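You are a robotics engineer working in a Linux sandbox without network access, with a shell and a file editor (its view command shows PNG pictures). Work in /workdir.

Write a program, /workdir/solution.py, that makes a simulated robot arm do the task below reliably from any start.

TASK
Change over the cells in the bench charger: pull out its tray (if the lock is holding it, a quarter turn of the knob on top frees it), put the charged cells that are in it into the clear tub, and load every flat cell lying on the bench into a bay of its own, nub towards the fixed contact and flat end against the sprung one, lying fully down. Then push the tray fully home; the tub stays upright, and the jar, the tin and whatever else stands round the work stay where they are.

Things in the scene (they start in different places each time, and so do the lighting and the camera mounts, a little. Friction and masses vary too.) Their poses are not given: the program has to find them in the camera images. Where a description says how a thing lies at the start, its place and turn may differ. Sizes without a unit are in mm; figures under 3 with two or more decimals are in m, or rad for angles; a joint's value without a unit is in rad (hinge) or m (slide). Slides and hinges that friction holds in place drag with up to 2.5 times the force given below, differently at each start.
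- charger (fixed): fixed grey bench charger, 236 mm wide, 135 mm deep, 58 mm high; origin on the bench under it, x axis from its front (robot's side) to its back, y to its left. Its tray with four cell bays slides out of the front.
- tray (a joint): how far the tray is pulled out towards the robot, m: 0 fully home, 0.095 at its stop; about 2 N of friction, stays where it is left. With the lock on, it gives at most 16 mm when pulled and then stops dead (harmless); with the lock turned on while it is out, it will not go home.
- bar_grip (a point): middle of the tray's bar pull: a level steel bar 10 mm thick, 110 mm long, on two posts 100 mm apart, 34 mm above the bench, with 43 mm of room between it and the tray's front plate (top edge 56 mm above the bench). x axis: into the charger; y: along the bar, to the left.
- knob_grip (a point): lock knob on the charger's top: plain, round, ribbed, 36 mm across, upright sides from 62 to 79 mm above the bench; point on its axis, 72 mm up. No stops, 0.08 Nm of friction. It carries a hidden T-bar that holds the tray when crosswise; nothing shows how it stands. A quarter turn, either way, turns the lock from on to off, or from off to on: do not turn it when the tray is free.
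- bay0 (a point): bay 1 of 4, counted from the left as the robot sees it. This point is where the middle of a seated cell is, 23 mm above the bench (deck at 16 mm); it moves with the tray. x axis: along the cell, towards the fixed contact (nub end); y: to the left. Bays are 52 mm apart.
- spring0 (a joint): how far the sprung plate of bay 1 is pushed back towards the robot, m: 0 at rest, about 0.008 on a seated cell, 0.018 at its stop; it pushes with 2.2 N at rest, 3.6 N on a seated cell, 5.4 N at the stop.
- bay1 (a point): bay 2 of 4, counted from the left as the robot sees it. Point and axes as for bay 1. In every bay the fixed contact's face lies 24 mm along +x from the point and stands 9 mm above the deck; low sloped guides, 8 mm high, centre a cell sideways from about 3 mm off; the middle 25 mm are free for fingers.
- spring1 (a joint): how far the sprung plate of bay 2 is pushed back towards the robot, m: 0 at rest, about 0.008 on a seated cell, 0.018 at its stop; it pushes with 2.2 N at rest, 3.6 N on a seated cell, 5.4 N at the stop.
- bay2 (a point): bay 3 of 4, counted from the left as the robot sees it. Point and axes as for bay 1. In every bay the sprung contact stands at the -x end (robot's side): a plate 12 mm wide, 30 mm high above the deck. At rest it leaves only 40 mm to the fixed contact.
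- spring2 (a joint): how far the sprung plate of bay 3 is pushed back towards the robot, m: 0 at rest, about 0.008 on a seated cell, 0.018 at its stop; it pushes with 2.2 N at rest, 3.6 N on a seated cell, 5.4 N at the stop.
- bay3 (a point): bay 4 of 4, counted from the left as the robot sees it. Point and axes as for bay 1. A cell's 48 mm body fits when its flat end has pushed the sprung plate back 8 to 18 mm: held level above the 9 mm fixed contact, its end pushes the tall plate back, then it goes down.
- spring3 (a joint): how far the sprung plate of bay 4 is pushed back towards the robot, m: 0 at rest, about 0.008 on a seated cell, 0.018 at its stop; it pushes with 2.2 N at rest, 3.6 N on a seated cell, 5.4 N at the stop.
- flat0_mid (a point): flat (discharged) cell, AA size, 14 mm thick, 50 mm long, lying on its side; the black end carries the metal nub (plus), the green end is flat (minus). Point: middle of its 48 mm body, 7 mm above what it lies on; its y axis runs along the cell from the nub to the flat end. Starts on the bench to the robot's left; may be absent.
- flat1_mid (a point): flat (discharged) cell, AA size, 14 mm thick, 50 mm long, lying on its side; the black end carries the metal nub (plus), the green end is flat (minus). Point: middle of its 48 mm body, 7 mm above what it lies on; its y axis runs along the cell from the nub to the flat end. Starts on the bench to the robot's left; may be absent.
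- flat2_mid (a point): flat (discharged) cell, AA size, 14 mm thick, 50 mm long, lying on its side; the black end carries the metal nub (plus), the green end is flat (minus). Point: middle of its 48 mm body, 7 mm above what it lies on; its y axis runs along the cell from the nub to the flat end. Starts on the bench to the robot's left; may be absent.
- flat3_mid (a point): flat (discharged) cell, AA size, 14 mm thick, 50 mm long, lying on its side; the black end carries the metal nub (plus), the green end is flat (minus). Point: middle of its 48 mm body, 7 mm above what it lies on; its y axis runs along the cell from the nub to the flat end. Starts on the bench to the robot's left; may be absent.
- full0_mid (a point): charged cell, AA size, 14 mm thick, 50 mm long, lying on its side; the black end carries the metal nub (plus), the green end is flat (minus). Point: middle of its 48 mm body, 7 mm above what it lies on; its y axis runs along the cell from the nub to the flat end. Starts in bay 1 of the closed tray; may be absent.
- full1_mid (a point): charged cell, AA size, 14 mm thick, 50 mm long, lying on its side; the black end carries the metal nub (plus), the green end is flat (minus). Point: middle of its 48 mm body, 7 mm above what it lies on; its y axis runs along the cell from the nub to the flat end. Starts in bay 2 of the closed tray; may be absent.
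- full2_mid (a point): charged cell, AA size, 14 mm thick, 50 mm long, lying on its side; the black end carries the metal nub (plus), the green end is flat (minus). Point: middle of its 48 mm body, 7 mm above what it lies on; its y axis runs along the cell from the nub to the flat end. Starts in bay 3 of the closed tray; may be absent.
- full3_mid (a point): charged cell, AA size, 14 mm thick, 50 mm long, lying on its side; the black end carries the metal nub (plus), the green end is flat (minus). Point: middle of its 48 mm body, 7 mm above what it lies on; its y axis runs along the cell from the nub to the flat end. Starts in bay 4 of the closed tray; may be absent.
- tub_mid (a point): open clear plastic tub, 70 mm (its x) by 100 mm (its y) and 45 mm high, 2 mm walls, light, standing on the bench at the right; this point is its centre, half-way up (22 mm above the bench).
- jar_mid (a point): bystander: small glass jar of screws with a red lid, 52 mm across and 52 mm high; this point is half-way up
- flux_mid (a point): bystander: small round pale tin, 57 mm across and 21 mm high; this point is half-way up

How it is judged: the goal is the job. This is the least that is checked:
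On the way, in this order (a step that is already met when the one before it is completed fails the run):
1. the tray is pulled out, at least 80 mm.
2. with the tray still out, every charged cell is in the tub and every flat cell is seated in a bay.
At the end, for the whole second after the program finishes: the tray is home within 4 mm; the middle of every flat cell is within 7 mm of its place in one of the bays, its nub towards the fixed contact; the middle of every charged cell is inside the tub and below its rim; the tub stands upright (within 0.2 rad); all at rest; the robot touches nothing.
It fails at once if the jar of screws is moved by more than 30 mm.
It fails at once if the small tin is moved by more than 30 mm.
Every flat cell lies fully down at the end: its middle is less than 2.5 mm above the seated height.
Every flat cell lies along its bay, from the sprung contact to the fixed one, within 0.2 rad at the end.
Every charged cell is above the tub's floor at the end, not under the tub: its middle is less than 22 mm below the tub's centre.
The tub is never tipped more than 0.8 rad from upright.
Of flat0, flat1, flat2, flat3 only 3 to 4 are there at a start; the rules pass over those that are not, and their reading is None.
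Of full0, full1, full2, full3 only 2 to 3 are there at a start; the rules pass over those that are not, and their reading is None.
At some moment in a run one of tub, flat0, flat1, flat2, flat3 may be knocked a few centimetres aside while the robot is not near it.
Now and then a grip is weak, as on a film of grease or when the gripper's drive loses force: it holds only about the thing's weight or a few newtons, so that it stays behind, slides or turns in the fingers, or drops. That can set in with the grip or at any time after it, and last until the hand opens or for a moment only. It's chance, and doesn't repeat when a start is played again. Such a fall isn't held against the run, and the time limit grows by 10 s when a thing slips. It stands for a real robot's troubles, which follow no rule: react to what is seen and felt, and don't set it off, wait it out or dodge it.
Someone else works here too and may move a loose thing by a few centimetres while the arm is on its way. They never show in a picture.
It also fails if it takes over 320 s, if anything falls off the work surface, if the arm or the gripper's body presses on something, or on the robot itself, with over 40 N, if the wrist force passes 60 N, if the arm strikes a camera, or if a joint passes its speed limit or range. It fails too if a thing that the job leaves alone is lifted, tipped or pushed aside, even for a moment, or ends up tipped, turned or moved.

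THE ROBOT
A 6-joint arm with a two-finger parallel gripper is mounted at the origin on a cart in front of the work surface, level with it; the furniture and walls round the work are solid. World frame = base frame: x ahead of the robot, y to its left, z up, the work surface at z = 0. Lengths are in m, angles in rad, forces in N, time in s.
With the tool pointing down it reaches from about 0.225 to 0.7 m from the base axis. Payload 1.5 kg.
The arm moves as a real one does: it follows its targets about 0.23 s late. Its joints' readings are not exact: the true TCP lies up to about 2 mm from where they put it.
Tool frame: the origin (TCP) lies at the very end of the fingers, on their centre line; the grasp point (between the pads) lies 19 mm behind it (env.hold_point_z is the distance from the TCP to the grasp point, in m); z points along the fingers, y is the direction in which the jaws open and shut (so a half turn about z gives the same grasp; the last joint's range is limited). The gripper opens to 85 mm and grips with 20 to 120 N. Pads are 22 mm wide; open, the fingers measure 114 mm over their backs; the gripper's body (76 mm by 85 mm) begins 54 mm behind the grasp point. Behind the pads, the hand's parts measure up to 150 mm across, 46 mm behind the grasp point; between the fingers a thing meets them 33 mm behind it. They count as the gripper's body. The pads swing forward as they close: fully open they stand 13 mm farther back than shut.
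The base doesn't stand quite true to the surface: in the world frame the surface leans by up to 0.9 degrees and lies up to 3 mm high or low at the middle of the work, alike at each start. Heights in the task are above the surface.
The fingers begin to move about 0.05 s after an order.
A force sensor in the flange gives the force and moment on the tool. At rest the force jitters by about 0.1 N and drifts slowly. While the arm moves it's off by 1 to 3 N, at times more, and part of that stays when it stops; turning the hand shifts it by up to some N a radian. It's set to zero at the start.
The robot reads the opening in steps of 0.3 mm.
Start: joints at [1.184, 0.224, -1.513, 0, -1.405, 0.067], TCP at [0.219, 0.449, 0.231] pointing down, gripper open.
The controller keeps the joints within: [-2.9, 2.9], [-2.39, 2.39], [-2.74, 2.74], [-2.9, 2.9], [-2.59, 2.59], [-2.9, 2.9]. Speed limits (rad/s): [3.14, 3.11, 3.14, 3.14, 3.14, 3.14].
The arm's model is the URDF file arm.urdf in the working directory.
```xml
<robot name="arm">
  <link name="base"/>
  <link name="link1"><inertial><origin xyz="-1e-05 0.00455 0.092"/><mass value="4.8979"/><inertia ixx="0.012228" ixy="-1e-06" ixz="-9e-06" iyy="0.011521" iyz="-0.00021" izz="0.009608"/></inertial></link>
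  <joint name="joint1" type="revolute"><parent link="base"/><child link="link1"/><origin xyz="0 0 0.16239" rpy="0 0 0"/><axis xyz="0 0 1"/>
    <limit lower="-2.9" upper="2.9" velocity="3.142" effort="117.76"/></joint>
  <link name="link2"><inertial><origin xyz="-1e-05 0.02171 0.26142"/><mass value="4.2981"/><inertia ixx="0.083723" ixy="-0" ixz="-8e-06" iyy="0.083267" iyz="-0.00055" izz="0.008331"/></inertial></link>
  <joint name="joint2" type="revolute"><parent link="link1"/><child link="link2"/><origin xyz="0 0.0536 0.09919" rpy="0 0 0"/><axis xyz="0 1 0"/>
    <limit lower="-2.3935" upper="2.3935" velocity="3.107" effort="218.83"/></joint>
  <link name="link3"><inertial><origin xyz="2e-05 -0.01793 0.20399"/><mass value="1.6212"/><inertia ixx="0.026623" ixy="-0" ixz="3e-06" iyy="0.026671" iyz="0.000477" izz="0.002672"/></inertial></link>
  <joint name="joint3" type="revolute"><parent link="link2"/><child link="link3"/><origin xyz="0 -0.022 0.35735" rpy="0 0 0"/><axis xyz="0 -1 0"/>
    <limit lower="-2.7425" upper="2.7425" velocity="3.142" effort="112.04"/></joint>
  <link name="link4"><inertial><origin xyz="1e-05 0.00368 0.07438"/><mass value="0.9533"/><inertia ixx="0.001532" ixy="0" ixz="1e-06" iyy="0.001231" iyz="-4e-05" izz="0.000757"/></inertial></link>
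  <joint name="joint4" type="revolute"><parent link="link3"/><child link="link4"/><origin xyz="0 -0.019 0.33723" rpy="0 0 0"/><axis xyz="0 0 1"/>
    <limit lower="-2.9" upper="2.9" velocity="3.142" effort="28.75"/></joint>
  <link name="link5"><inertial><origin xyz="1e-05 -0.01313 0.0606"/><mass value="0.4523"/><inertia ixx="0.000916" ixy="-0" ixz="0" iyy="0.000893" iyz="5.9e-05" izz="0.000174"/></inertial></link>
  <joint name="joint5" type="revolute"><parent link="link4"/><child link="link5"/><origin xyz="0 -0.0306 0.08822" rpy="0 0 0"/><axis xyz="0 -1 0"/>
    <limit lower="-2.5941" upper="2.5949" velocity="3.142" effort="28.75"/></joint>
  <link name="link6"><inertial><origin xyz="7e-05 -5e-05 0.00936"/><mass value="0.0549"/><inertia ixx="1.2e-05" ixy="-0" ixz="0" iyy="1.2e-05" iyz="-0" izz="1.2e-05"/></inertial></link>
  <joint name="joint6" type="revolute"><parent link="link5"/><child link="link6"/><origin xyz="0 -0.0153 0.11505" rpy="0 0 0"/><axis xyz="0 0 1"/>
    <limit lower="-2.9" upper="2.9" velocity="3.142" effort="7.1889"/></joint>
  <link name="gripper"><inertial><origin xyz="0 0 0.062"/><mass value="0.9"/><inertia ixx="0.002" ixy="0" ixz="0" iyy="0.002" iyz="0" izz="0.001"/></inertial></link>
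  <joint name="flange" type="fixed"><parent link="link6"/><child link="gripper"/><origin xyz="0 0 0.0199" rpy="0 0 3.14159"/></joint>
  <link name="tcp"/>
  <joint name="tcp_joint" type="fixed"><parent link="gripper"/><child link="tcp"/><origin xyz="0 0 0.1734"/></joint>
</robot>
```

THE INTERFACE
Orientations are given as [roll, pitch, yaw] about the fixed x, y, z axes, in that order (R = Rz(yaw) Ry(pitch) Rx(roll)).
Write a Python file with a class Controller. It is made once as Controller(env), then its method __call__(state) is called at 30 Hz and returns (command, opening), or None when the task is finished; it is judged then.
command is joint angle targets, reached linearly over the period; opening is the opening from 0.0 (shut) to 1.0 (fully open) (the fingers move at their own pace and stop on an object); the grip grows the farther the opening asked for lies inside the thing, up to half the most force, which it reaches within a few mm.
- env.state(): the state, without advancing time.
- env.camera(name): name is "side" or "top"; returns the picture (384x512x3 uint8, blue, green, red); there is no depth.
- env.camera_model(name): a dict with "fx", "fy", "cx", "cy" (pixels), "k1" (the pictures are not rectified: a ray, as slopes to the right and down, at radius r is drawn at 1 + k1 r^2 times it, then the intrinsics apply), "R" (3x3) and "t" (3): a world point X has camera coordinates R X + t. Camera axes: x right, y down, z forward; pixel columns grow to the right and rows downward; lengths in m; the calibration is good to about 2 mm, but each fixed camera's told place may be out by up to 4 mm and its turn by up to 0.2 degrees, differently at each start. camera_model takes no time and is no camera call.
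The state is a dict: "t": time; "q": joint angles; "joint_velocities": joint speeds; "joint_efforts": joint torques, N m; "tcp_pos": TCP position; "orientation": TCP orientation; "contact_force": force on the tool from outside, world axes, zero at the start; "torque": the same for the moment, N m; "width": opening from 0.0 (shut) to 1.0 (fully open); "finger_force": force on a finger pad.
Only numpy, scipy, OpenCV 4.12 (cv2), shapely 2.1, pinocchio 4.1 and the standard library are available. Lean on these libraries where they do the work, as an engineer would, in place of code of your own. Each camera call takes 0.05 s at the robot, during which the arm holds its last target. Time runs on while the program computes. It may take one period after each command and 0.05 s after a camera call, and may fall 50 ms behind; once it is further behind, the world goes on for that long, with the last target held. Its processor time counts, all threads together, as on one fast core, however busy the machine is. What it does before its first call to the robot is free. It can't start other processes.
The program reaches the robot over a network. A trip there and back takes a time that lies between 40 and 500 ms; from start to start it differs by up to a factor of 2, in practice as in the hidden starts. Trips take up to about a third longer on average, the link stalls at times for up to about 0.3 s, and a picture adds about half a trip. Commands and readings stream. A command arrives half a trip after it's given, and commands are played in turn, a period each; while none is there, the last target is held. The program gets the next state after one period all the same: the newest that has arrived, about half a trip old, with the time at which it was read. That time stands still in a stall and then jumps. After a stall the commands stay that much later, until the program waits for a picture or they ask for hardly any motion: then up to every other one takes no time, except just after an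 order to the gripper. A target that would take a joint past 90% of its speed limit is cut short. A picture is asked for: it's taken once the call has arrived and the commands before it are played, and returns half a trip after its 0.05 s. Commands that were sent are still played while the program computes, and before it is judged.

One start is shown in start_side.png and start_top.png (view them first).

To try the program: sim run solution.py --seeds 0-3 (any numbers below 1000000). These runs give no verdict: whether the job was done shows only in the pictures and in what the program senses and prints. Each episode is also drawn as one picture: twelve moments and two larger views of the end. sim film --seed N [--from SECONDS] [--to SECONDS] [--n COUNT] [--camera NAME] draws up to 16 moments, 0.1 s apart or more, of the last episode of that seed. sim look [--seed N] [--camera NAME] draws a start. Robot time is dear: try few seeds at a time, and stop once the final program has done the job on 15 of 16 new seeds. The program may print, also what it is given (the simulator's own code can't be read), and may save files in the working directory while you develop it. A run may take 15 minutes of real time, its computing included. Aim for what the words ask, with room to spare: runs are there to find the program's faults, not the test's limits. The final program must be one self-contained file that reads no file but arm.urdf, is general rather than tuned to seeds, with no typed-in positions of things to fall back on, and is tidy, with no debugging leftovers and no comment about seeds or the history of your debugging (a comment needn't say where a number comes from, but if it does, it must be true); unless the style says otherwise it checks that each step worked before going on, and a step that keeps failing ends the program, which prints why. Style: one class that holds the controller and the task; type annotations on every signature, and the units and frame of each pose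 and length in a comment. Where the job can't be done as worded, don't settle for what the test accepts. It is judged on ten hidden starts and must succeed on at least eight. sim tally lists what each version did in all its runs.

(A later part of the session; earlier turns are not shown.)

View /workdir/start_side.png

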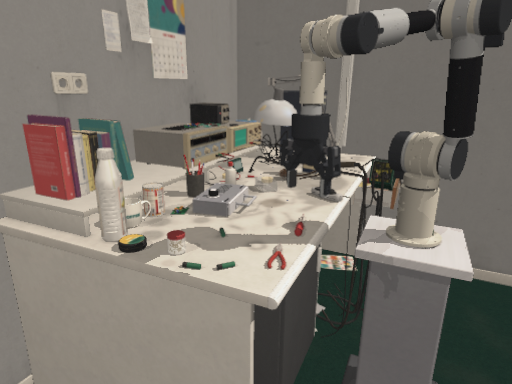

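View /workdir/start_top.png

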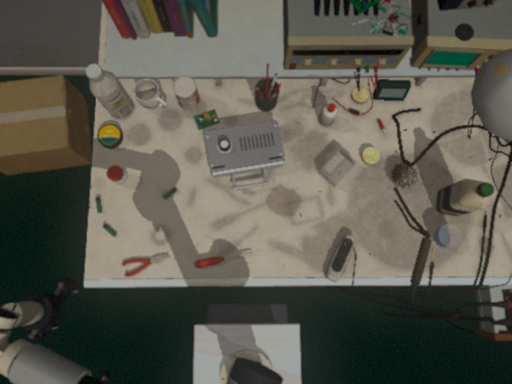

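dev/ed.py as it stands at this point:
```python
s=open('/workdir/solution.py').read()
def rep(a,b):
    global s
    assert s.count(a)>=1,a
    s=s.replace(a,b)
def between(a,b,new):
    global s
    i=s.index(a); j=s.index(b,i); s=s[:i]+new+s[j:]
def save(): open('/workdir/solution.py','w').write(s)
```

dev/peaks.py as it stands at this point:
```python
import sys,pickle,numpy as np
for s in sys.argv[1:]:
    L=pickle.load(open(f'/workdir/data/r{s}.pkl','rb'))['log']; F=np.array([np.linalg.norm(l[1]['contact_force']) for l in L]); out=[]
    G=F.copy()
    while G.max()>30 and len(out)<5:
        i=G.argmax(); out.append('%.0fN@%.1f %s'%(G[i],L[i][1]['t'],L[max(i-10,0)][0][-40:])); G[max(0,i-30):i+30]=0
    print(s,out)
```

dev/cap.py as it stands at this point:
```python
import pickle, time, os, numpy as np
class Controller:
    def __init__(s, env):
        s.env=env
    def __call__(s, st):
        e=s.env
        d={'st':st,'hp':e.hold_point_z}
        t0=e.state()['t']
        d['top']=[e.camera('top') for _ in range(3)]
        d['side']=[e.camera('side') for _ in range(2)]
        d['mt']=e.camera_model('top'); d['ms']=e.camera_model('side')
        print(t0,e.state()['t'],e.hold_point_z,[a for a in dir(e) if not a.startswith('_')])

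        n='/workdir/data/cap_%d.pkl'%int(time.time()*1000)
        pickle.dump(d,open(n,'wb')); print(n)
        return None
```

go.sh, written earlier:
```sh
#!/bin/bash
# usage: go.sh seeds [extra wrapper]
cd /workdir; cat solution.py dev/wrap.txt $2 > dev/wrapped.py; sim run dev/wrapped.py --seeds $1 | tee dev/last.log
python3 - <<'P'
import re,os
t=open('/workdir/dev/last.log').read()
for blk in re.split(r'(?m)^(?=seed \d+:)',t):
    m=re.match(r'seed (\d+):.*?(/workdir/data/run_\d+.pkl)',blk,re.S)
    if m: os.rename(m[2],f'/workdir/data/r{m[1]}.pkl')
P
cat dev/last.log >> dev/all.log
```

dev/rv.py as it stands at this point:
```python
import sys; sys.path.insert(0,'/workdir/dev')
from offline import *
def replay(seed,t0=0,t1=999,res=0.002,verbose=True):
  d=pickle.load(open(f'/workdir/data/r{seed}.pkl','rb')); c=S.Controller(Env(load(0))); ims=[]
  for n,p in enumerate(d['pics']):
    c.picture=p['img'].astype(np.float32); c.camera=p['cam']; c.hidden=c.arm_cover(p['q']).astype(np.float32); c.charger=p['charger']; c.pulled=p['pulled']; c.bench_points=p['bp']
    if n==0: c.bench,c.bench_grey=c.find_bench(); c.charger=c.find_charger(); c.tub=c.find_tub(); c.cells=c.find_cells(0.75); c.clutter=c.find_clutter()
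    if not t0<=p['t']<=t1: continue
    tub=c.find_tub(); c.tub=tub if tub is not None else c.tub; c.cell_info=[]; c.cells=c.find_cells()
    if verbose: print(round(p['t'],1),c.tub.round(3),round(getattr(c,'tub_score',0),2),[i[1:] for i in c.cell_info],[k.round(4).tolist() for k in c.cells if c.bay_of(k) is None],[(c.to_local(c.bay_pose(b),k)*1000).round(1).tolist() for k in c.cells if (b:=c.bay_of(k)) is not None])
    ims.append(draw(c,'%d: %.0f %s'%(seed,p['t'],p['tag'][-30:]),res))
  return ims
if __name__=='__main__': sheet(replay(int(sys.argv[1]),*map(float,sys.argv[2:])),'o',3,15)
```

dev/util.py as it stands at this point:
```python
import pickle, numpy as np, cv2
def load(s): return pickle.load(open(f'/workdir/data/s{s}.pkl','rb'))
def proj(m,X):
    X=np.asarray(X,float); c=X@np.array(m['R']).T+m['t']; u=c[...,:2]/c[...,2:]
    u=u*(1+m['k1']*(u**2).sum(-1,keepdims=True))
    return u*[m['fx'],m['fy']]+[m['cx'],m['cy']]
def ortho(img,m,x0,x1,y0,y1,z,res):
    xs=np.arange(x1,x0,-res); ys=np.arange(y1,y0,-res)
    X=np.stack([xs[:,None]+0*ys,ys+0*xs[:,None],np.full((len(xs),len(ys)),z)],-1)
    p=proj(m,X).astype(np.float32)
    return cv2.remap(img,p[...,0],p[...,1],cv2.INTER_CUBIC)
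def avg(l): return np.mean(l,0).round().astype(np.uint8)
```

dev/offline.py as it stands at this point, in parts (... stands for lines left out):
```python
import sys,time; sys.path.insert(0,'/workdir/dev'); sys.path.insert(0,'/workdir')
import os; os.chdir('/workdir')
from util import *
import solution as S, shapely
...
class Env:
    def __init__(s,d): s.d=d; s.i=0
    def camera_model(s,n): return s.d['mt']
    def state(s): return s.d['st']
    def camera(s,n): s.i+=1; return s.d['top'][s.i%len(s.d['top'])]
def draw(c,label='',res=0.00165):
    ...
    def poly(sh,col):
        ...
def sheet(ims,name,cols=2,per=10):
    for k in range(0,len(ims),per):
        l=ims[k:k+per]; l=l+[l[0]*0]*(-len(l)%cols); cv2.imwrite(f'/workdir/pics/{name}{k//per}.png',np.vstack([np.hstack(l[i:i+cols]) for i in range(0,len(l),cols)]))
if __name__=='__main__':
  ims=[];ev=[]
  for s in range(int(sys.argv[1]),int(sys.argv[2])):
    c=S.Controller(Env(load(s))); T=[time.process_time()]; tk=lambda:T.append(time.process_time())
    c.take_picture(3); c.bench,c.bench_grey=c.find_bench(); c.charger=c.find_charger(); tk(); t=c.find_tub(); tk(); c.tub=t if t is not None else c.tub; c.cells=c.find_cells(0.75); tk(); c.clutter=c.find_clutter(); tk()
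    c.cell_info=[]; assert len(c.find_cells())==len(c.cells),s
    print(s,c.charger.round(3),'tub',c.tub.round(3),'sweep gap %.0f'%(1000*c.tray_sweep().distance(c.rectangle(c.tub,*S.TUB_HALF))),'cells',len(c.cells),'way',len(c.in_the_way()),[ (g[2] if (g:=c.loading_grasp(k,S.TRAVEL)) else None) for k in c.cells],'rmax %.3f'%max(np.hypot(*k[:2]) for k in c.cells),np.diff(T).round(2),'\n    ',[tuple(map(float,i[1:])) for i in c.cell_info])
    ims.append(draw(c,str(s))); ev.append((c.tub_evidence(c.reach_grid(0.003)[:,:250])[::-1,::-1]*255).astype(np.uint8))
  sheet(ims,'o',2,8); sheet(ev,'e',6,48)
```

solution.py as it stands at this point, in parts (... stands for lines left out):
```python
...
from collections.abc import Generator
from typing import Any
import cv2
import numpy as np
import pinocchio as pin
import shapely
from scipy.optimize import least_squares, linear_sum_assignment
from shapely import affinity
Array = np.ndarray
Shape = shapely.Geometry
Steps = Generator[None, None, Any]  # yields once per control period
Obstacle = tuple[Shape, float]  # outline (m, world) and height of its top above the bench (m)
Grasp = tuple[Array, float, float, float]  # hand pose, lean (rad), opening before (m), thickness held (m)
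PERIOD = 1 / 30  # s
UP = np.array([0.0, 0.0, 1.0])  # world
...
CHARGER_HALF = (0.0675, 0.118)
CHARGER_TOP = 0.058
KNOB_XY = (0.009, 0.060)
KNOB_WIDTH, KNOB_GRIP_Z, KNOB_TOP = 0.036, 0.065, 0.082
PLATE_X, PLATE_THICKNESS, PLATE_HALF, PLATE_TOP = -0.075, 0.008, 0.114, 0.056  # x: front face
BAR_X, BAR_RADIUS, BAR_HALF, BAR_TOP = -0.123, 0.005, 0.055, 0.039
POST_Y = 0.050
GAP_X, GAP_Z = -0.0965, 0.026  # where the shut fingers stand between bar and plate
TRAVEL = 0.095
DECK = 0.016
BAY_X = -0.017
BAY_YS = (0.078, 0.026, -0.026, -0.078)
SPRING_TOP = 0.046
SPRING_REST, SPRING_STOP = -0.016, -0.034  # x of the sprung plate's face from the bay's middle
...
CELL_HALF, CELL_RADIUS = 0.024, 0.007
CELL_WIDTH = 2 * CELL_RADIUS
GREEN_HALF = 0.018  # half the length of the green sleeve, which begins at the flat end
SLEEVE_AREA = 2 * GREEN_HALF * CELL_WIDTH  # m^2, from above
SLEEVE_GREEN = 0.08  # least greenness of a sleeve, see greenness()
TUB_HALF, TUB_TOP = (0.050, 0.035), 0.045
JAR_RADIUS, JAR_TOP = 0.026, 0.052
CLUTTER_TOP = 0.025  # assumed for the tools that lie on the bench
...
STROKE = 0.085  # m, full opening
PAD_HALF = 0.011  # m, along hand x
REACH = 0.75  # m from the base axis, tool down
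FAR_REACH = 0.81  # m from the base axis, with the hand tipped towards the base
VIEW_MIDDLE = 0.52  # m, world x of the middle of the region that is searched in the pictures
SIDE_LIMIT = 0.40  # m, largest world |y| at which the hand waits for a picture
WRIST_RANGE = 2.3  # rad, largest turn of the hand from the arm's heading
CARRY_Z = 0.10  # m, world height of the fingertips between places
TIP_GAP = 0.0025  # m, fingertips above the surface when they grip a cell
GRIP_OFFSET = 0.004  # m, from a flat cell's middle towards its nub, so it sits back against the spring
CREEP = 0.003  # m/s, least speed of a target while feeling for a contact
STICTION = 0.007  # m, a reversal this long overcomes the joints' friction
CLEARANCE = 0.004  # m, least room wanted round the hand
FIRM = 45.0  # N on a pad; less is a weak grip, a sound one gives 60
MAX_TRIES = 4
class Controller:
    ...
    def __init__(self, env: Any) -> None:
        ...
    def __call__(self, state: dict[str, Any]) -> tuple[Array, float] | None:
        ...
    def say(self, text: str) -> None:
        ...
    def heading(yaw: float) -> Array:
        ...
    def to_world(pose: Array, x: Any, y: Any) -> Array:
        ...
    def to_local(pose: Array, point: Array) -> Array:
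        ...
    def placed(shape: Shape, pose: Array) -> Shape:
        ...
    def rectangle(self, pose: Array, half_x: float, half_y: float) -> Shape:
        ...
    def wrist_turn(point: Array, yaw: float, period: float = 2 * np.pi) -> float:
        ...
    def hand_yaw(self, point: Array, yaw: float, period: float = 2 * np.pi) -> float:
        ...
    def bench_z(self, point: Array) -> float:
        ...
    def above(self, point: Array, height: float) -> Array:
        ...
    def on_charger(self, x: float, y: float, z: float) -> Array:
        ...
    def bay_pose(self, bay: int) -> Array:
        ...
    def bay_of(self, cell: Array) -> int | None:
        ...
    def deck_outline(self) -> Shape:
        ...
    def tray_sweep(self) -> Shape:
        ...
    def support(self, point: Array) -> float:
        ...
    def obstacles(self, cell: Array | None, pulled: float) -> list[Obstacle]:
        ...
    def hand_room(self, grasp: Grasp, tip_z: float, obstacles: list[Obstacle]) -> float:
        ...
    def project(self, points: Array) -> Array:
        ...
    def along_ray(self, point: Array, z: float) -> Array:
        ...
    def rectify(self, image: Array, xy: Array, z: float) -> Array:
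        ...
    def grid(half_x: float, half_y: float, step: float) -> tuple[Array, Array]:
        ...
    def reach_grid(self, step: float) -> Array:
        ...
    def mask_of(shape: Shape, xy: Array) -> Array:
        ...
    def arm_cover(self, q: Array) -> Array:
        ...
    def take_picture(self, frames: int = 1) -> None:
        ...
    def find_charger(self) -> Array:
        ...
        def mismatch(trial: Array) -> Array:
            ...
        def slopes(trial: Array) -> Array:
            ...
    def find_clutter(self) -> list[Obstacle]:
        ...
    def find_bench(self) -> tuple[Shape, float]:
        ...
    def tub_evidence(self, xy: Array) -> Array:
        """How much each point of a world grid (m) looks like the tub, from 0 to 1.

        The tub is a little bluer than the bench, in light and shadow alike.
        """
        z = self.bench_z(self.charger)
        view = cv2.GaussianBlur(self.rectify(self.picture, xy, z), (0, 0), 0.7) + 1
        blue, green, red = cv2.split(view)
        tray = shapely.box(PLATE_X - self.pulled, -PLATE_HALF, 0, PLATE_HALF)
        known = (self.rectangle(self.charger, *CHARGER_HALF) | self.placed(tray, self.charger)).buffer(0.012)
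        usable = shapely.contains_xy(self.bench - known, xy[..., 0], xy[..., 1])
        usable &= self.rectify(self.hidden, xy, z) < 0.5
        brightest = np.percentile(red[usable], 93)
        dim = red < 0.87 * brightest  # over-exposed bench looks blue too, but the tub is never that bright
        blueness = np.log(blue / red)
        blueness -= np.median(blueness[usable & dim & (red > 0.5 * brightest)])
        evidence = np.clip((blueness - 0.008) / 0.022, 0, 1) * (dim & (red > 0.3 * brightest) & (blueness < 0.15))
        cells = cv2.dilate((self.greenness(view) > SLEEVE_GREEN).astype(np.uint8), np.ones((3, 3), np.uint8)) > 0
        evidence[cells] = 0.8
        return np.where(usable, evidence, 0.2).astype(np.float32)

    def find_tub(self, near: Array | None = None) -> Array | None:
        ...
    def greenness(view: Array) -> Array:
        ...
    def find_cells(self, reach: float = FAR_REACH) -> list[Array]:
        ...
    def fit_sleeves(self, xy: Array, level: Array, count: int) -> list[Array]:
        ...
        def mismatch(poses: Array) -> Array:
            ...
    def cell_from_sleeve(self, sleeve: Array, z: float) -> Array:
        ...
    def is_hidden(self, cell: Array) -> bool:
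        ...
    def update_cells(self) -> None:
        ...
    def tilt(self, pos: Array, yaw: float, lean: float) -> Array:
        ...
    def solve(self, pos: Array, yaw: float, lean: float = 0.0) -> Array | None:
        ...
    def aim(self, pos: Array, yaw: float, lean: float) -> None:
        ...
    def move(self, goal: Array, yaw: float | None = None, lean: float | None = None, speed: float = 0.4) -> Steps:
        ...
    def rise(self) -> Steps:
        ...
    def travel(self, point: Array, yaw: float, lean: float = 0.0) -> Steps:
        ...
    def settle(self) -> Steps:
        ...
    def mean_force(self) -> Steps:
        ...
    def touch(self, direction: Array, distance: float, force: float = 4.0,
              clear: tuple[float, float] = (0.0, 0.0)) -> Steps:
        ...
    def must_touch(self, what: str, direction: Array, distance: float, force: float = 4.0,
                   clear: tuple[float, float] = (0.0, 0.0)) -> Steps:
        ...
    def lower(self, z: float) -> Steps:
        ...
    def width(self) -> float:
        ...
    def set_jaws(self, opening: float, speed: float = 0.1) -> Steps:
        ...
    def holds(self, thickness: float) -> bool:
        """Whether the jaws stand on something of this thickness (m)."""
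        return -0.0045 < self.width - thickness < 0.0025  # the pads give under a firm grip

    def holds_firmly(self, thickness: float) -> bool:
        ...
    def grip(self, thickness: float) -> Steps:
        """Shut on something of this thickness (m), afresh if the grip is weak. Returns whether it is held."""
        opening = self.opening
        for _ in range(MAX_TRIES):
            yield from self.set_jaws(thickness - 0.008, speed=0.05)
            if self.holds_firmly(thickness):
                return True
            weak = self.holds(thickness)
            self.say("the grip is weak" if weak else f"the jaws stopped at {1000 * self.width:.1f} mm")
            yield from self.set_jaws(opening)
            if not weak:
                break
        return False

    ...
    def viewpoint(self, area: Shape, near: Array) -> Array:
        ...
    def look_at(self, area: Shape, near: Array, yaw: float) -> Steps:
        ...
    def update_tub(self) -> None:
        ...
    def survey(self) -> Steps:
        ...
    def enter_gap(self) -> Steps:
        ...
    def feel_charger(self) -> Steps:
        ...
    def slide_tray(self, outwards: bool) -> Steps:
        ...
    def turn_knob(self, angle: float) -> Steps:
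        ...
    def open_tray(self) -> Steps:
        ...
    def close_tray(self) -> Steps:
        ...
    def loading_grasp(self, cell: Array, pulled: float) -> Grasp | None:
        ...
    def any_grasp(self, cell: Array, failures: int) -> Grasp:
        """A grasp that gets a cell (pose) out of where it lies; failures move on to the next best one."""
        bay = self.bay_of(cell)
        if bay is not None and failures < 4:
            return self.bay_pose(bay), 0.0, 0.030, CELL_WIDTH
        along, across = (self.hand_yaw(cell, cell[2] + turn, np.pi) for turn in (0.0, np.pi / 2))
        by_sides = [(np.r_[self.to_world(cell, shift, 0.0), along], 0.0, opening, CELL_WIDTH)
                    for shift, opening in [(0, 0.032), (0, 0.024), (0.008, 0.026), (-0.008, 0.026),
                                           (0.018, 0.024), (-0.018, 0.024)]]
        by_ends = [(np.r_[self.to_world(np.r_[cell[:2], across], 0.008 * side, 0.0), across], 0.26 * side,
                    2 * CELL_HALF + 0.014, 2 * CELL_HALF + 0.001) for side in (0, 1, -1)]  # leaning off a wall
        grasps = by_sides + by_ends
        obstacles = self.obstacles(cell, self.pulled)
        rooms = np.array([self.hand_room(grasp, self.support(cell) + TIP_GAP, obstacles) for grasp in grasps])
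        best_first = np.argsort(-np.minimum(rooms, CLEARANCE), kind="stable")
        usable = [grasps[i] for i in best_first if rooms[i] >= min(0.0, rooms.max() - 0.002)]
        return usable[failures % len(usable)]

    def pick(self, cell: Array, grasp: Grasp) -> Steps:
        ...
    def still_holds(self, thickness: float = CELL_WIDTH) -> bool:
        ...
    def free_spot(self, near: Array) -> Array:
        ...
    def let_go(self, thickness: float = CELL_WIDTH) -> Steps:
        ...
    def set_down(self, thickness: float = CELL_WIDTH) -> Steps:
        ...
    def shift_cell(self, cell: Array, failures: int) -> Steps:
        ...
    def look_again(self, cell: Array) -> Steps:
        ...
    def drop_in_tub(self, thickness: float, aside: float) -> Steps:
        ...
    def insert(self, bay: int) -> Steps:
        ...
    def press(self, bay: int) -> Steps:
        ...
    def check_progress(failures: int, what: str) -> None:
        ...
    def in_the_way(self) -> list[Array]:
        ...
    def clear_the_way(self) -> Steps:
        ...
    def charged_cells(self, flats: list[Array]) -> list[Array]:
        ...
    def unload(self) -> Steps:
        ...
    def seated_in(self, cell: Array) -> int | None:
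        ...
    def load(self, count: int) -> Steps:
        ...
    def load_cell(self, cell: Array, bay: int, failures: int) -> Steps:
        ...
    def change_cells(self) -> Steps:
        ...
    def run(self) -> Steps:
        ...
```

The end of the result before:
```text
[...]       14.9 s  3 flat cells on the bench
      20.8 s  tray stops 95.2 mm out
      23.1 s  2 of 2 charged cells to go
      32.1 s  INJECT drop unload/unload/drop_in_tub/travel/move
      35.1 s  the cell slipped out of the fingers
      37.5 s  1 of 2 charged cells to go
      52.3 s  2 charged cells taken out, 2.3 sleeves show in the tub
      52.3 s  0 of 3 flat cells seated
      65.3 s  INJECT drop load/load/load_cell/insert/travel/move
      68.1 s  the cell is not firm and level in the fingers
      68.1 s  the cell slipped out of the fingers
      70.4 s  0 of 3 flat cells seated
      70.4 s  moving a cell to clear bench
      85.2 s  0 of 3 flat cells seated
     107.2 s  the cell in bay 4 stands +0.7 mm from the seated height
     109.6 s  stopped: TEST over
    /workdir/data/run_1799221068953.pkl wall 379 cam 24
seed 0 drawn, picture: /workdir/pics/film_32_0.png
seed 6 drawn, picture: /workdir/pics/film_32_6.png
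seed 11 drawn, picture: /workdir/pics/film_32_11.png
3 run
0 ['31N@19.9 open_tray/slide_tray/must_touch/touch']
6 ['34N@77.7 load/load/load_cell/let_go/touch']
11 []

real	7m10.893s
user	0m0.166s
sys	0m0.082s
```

```bash
cd /workdir; python3 - <<'E'
import sys,pickle,numpy as np; sys.path.insert(0,'/workdir/dev')
L=[l for l in pickle.load(open(f'/workdir/data/r0.pkl','rb'))['log'] if 80.6<l[1]['t']<81.6][::2]
print([(round(l[1]['finger_force']),round(l[1]['width']*85,1)) for l in L])
from ed import *
rep("2 * CELL_HALF + 0.014, 2 * CELL_HALF + 0.001)","2 * CELL_HALF + 0.014, 2 * CELL_HALF)")
rep("return -0.0045 < self.width - thickness < 0.0025","return -0.006 < self.width - thickness < 0.003")
rep("self.set_jaws(thickness - 0.008, speed=0.05)","self.set_jaws(thickness - 0.009, speed=0.05)")
rep("        blue, green, red = cv2.split(view)","        blue, _, red = cv2.split(view)")
save()
s=open('/workdir/dev/faults.txt').read()
s=s.replace("if s.loading_grasp(k,s.pulled) is None]","if s.loading_grasp(k,s.pulled) is None and s.support(k)==0]")
open('/workdir/dev/faults.txt','w').write(s)
E
time dev/go.sh 0 dev/faults.txt; python3 dev/peaks.py 0; python3 dev/rv.py 0 >/dev/null
```

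View /workdir/pics/o0.png

```text
[(0, 62.0), (0, 62.0), (0, 62.0), (0, 62.0), (0, 62.0), (0, 60.6), (0, 56.4), (0, 53.3), (0, 49.8), (17, 46.7), (61, 44.2), (61, 43.9), (61, 43.9), (61, 43.9), (37, 44.9)]
seed 0: ran (96.11 s, 0.74 s of it while the program computed)
  peaks (forces smoothed over 0.04 s; joint_speed as a share of its limit): {'wrist_N': 22.7, 'joint_speed': 0.56}; upsets: ['flat0 knocked at 60.8 s']
  printed:
      13.7 s  charger felt [-4.8  1.  -1.9] mm from where it was seen
      13.7 s  4 flat cells on the bench
      20.1 s  tray stops 95.1 mm out
      28.9 s  the grip is weak
    wall [(array([0.669, 0.152, 6.108]), array([-0.0228,  0.1283]), (array([0.67041856, 0.15942369, 1.39529685]), 0.26, 0.062, 0.048))]
      46.5 s  moving a cell to clear bench
    wall []
    far [(array([0.724, 0.297, 1.184]), array([0.0055, 0.2813]), (array([0.72375447, 0.29718673, 1.1835819 ]), 0.0, 0.032, 0.014))]
      78.2 s  moving a cell to clear bench
    far []
      94.5 s  stopped: TEST over
    /workdir/data/run_1799221418923.pkl wall 285 cam 13
seed 0 drawn, picture: /workdir/pics/film_33_0.png
1 run
0 ['32N@20.0 open_tray/slide_tray/must_touch/touch']

real	5m7.287s
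user	0m0.140s
sys	0m0.068s
```

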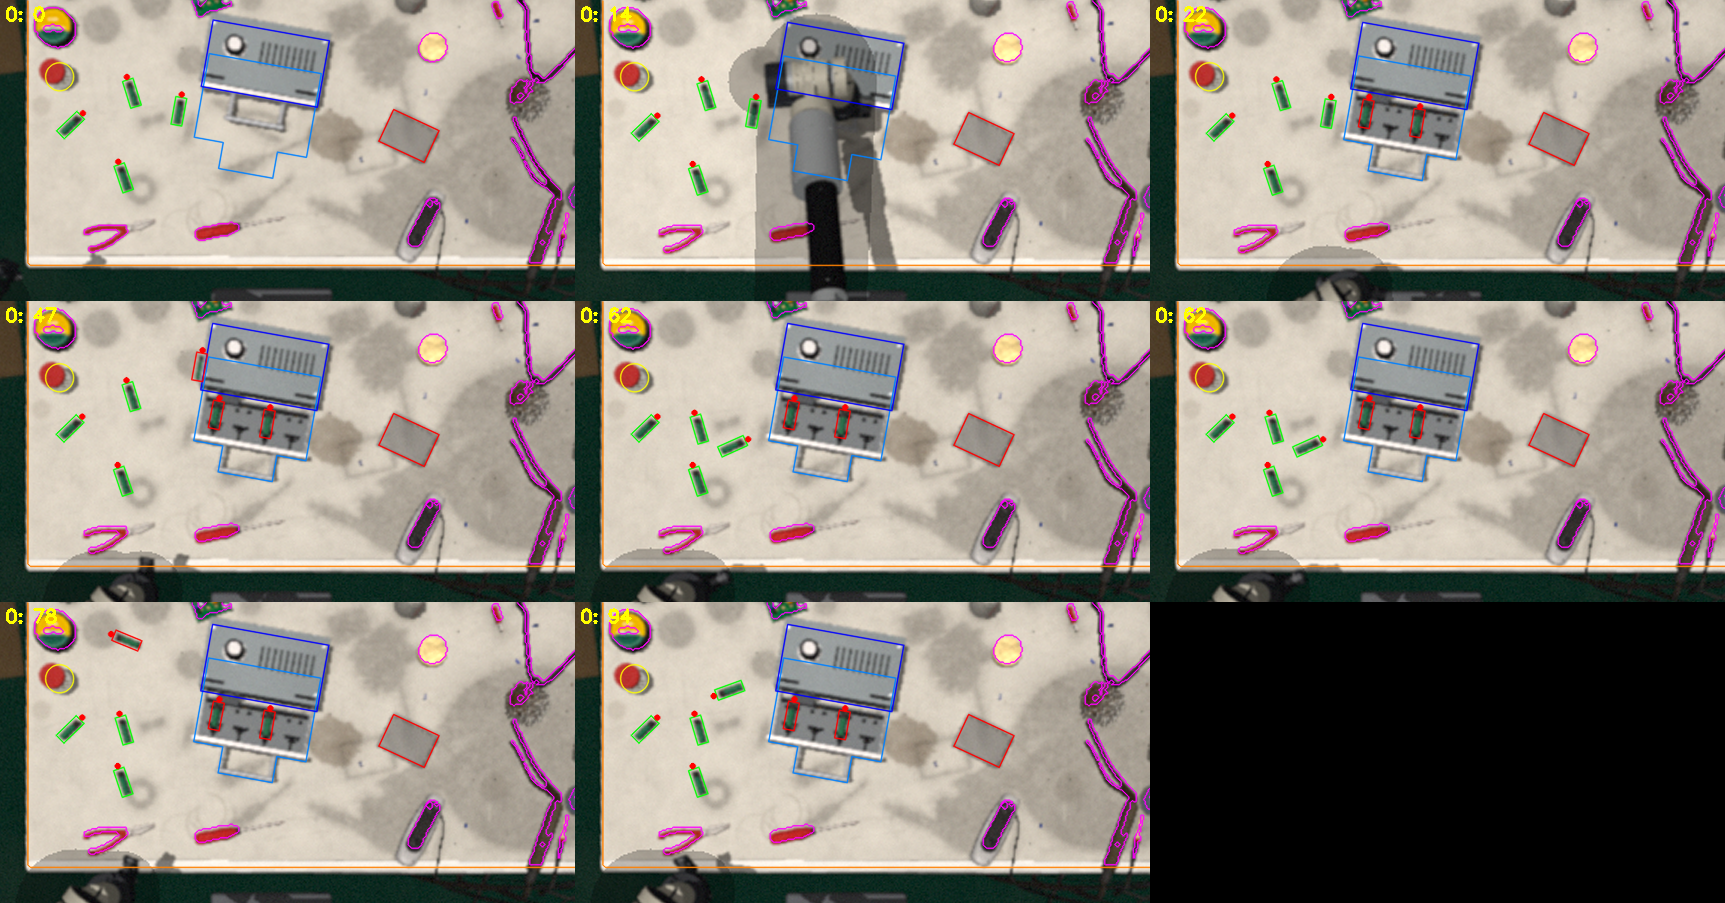

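```bash
cd /workdir; sed -i "s/range(3)\]/range(2)]/; s/d\['side'\]=.*/d['side']=[]/" dev/cap.py; sim run dev/cap.py --seeds 100-131 > dev/cap.log; python3 - <<'E'
import re,os
t=open('/workdir/dev/cap.log').read()
for s,f in re.findall(r'seed (\d+):.*?(/workdir/data/cap_\d+.pkl)',t,re.S): os.rename(f,f'/workdir/data/s{s}.pkl')
s=open('/workdir/dev/offline.py').read().replace("c.take_picture(3)","c.take_picture(1)").replace(",'\\n    ',[tuple(map(float,i[1:])) for i in c.cell_info])",",'jar',sum(t>0.04 for _,t in c.clutter))").replace("draw(c,str(s))","draw(c,str(s),0.0024)").replace("sheet(ims,'o',2,8)","sheet(ims,'o',4,32)")
open('/workdir/dev/offline.py','w').write(s)
E
OMP_NUM_THREADS=1 OPENBLAS_NUM_THREADS=1 python3 dev/offline.py 100 132
```

View /workdir/pics/o0.png

View /workdir/pics/e0.png

```text
100 [0.685 0.048 0.114] tub [ 0.499 -0.384  2.356] sweep gap 243 cells 3 way 0 [0.036, 0.036, 0.036] rmax 0.704 [1.15 0.4  0.16 0.12] jar 1
101 [ 0.626 -0.034  0.031] tub [ 0.592 -0.396  2.88 ] sweep gap 199 cells 3 way 0 [0.036, 0.036, 0.036] rmax 0.700 [0.8  0.41 0.13 0.1 ] jar 1
102 [ 0.678 -0.118 -0.118] tub [ 0.43  -0.42   0.436] sweep gap 160 cells 4 way 0 [0.036, 0.036, 0.036, 0.036] rmax 0.677 [0.88 0.39 0.16 0.13] jar 1
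103 [ 0.66  -0.089 -0.215] tub [ 0.418 -0.456  1.658] sweep gap 238 cells 3 way 0 [0.036, 0.036, 0.036] rmax 0.655 [0.98 0.45 0.16 0.11] jar 1
104 [ 0.643 -0.067 -0.307] tub [ 0.502 -0.273  0.611] sweep gap 64 cells 4 way 0 [0.036, 0.036, 0.036, 0.036] rmax 0.700 [0.77 0.28 0.11 0.1 ] jar 1
105 [ 0.608 -0.014  0.183] tub [ 0.499 -0.246  1.571] sweep gap 39 cells 4 way 0 [0.036, 0.036, 0.036, 0.036] rmax 0.668 [0.79 0.37 0.12 0.11] jar 1
106 [ 0.694 -0.09  -0.168] tub [ 0.535 -0.321  1.745] sweep gap 82 cells 4 way 0 [0.036, 0.036, 0.036, 0.036] rmax 0.657 [0.65 0.31 0.13 0.1 ] jar 1
107 [ 0.594 -0.151 -0.076] tub [ 0.598 -0.366  0.262] sweep gap 66 cells 3 way 0 [0.036, 0.036, 0.036] rmax 0.711 [0.69 0.3  0.12 0.1 ] jar 1
108 [0.679 0.013 0.269] tub [ 0.511 -0.399  0.   ] sweep gap 222 cells 3 way 0 [0.036, 0.036, 0.036] rmax 0.671 [0.72 0.28 0.12 0.1 ] jar 1
109 [0.689 0.039 0.145] tub [ 0.607 -0.369  0.436] sweep gap 230 cells 4 way 0 [0.036, 0.036, 0.036, 0.036] rmax 0.658 [0.74 0.32 0.14 0.09] jar 1
110 [ 0.559 -0.088 -0.421] tub [ 0.514 -0.408  2.356] sweep gap 156 cells 4 way 0 [0.036, 0.036, 0.036, 0.036] rmax 0.641 [0.76 0.37 0.14 0.12] jar 1
111 [ 0.579 -0.043 -0.26 ] tub [ 0.604 -0.345  1.134] sweep gap 139 cells 4 way 1 [None, 0.036, 0.036, 0.036] rmax 0.664 [1.01 0.43 0.12 0.12] jar 1
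112 [ 0.685 -0.019 -0.01 ] tub [ 0.577 -0.378  1.658] sweep gap 193 cells 3 way 1 [None, 0.036, 0.036] rmax 0.655 [0.86 0.4  0.11 0.11] jar 1
113 [ 0.674 -0.086  0.026] tub [ 0.547 -0.408  0.087] sweep gap 167 cells 4 way 0 [0.036, 0.036, 0.036, 0.036] rmax 0.644 [0.88 0.4  0.11 0.09] jar 1
114 [ 0.563 -0.045  0.108] tub [ 0.568 -0.267  1.222] sweep gap 47 cells 4 way 0 [0.036, 0.036, 0.036, 0.036] rmax 0.652 [1.02 0.49 0.14 0.11] jar 1
115 [ 0.608 -0.008 -0.107] tub [ 0.565 -0.27   2.705] sweep gap 102 cells 3 way 0 [0.036, 0.036, 0.036] rmax 0.700 [0.97 0.45 0.12 0.11] jar 1
116 [0.602 0.125 0.567] tub [ 0.547 -0.288  1.134] sweep gap 166 cells 4 way 0 [0.036, 0.036, 0.036, 0.036] rmax 0.715 [0.84 0.37 0.15 0.1 ] jar 1
117 [0.603 0.062 0.085] tub [ 0.46  -0.252  2.618] sweep gap 131 cells 4 way 1 [0.036, None, 0.036, 0.036] rmax 0.669 [0.76 0.37 0.12 0.1 ] jar 1
118 [ 0.563 -0.05  -0.065] tub [ 0.493 -0.273  2.705] sweep gap 62 cells 3 way 0 [0.036, 0.036, 0.036] rmax 0.660 [0.82 0.37 0.13 0.14] jar 1
119 [ 0.567 -0.026  0.17 ] tub [ 0.484 -0.369  0.524] sweep gap 160 cells 4 way 0 [0.036, 0.036, 0.036, 0.036] rmax 0.694 [0.64 0.34 0.13 0.1 ] jar 1
120 [ 0.656 -0.104 -0.295] tub [ 0.595 -0.36   1.134] sweep gap 95 cells 3 way 0 [0.036, 0.036, 0.036] rmax 0.660 [0.87 0.35 0.11 0.08] jar 1
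121 [ 0.553 -0.049 -0.197] tub [ 0.544 -0.291  2.182] sweep gap 71 cells 3 way 0 [0.036, 0.036, 0.036] rmax 0.630 [0.69 0.31 0.13 0.1 ] jar 1
122 [ 0.677 -0.128 -0.102] tub [ 0.484 -0.348  1.833] sweep gap 66 cells 4 way 0 [0.036, 0.036, 0.036, 0.036] rmax 0.659 [0.78 0.38 0.14 0.1 ] jar 1
123 [ 0.665 -0.11   0.063] tub [ 0.601 -0.396  3.054] sweep gap 125 cells 4 way 0 [0.036, None, 0.036, 0.036] rmax 0.713 [0.72 0.36 0.15 0.11] jar 1
124 [ 0.637 -0.019 -0.028] tub [ 0.586 -0.267  1.134] sweep gap 75 cells 4 way 0 [0.036, 0.036, 0.036, 0.036] rmax 0.653 [0.9  0.41 0.14 0.1 ] jar 1
125 [ 0.593 -0.101 -0.552] tub [ 0.436 -0.492  0.524] sweep gap 249 cells 4 way 0 [0.036, 0.036, 0.036, 0.036] rmax 0.653 [0.8  0.4  0.14 0.12] jar 1
126 [0.601 0.106 0.138] tub [ 0.487 -0.291  2.356] sweep gap 203 cells 4 way 0 [0.036, 0.036, 0.036, None] rmax 0.700 [0.86 0.47 0.14 0.11] jar 1
127 [ 0.572 -0.083  0.452] tub [ 0.574 -0.345  1.047] sweep gap 66 cells 4 way 0 [0.036, 0.036, 0.036, 0.036] rmax 0.723 [0.8  0.41 0.14 0.12] jar 1
128 [ 0.601 -0.135 -0.447] tub [ 0.463 -0.351  1.658] sweep gap 79 cells 3 way 0 [0.036, 0.036, 0.036] rmax 0.697 [0.84 0.36 0.11 0.09] jar 1
129 [0.576 0.023 0.59 ] tub [ 0.409 -0.447  1.658] sweep gap 235 cells 4 way 0 [0.036, 0.036, 0.036, 0.036] rmax 0.713 [0.79 0.47 0.15 0.1 ] jar 1
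130 [ 0.645  0.004 -0.285] tub [ 0.487 -0.24   2.356] sweep gap 110 cells 4 way 0 [0.036, 0.036, 0.036, 0.036] rmax 0.594 [0.81 0.38 0.13 0.12] jar 1
131 [ 0.647  0.069 -0.381] tub [ 0.547 -0.27   0.524] sweep gap 181 cells 4 way 1 [0.036, 0.03, None, 0.036] rmax 0.701 [0.86 0.34 0.16 0.09] jar 1
```

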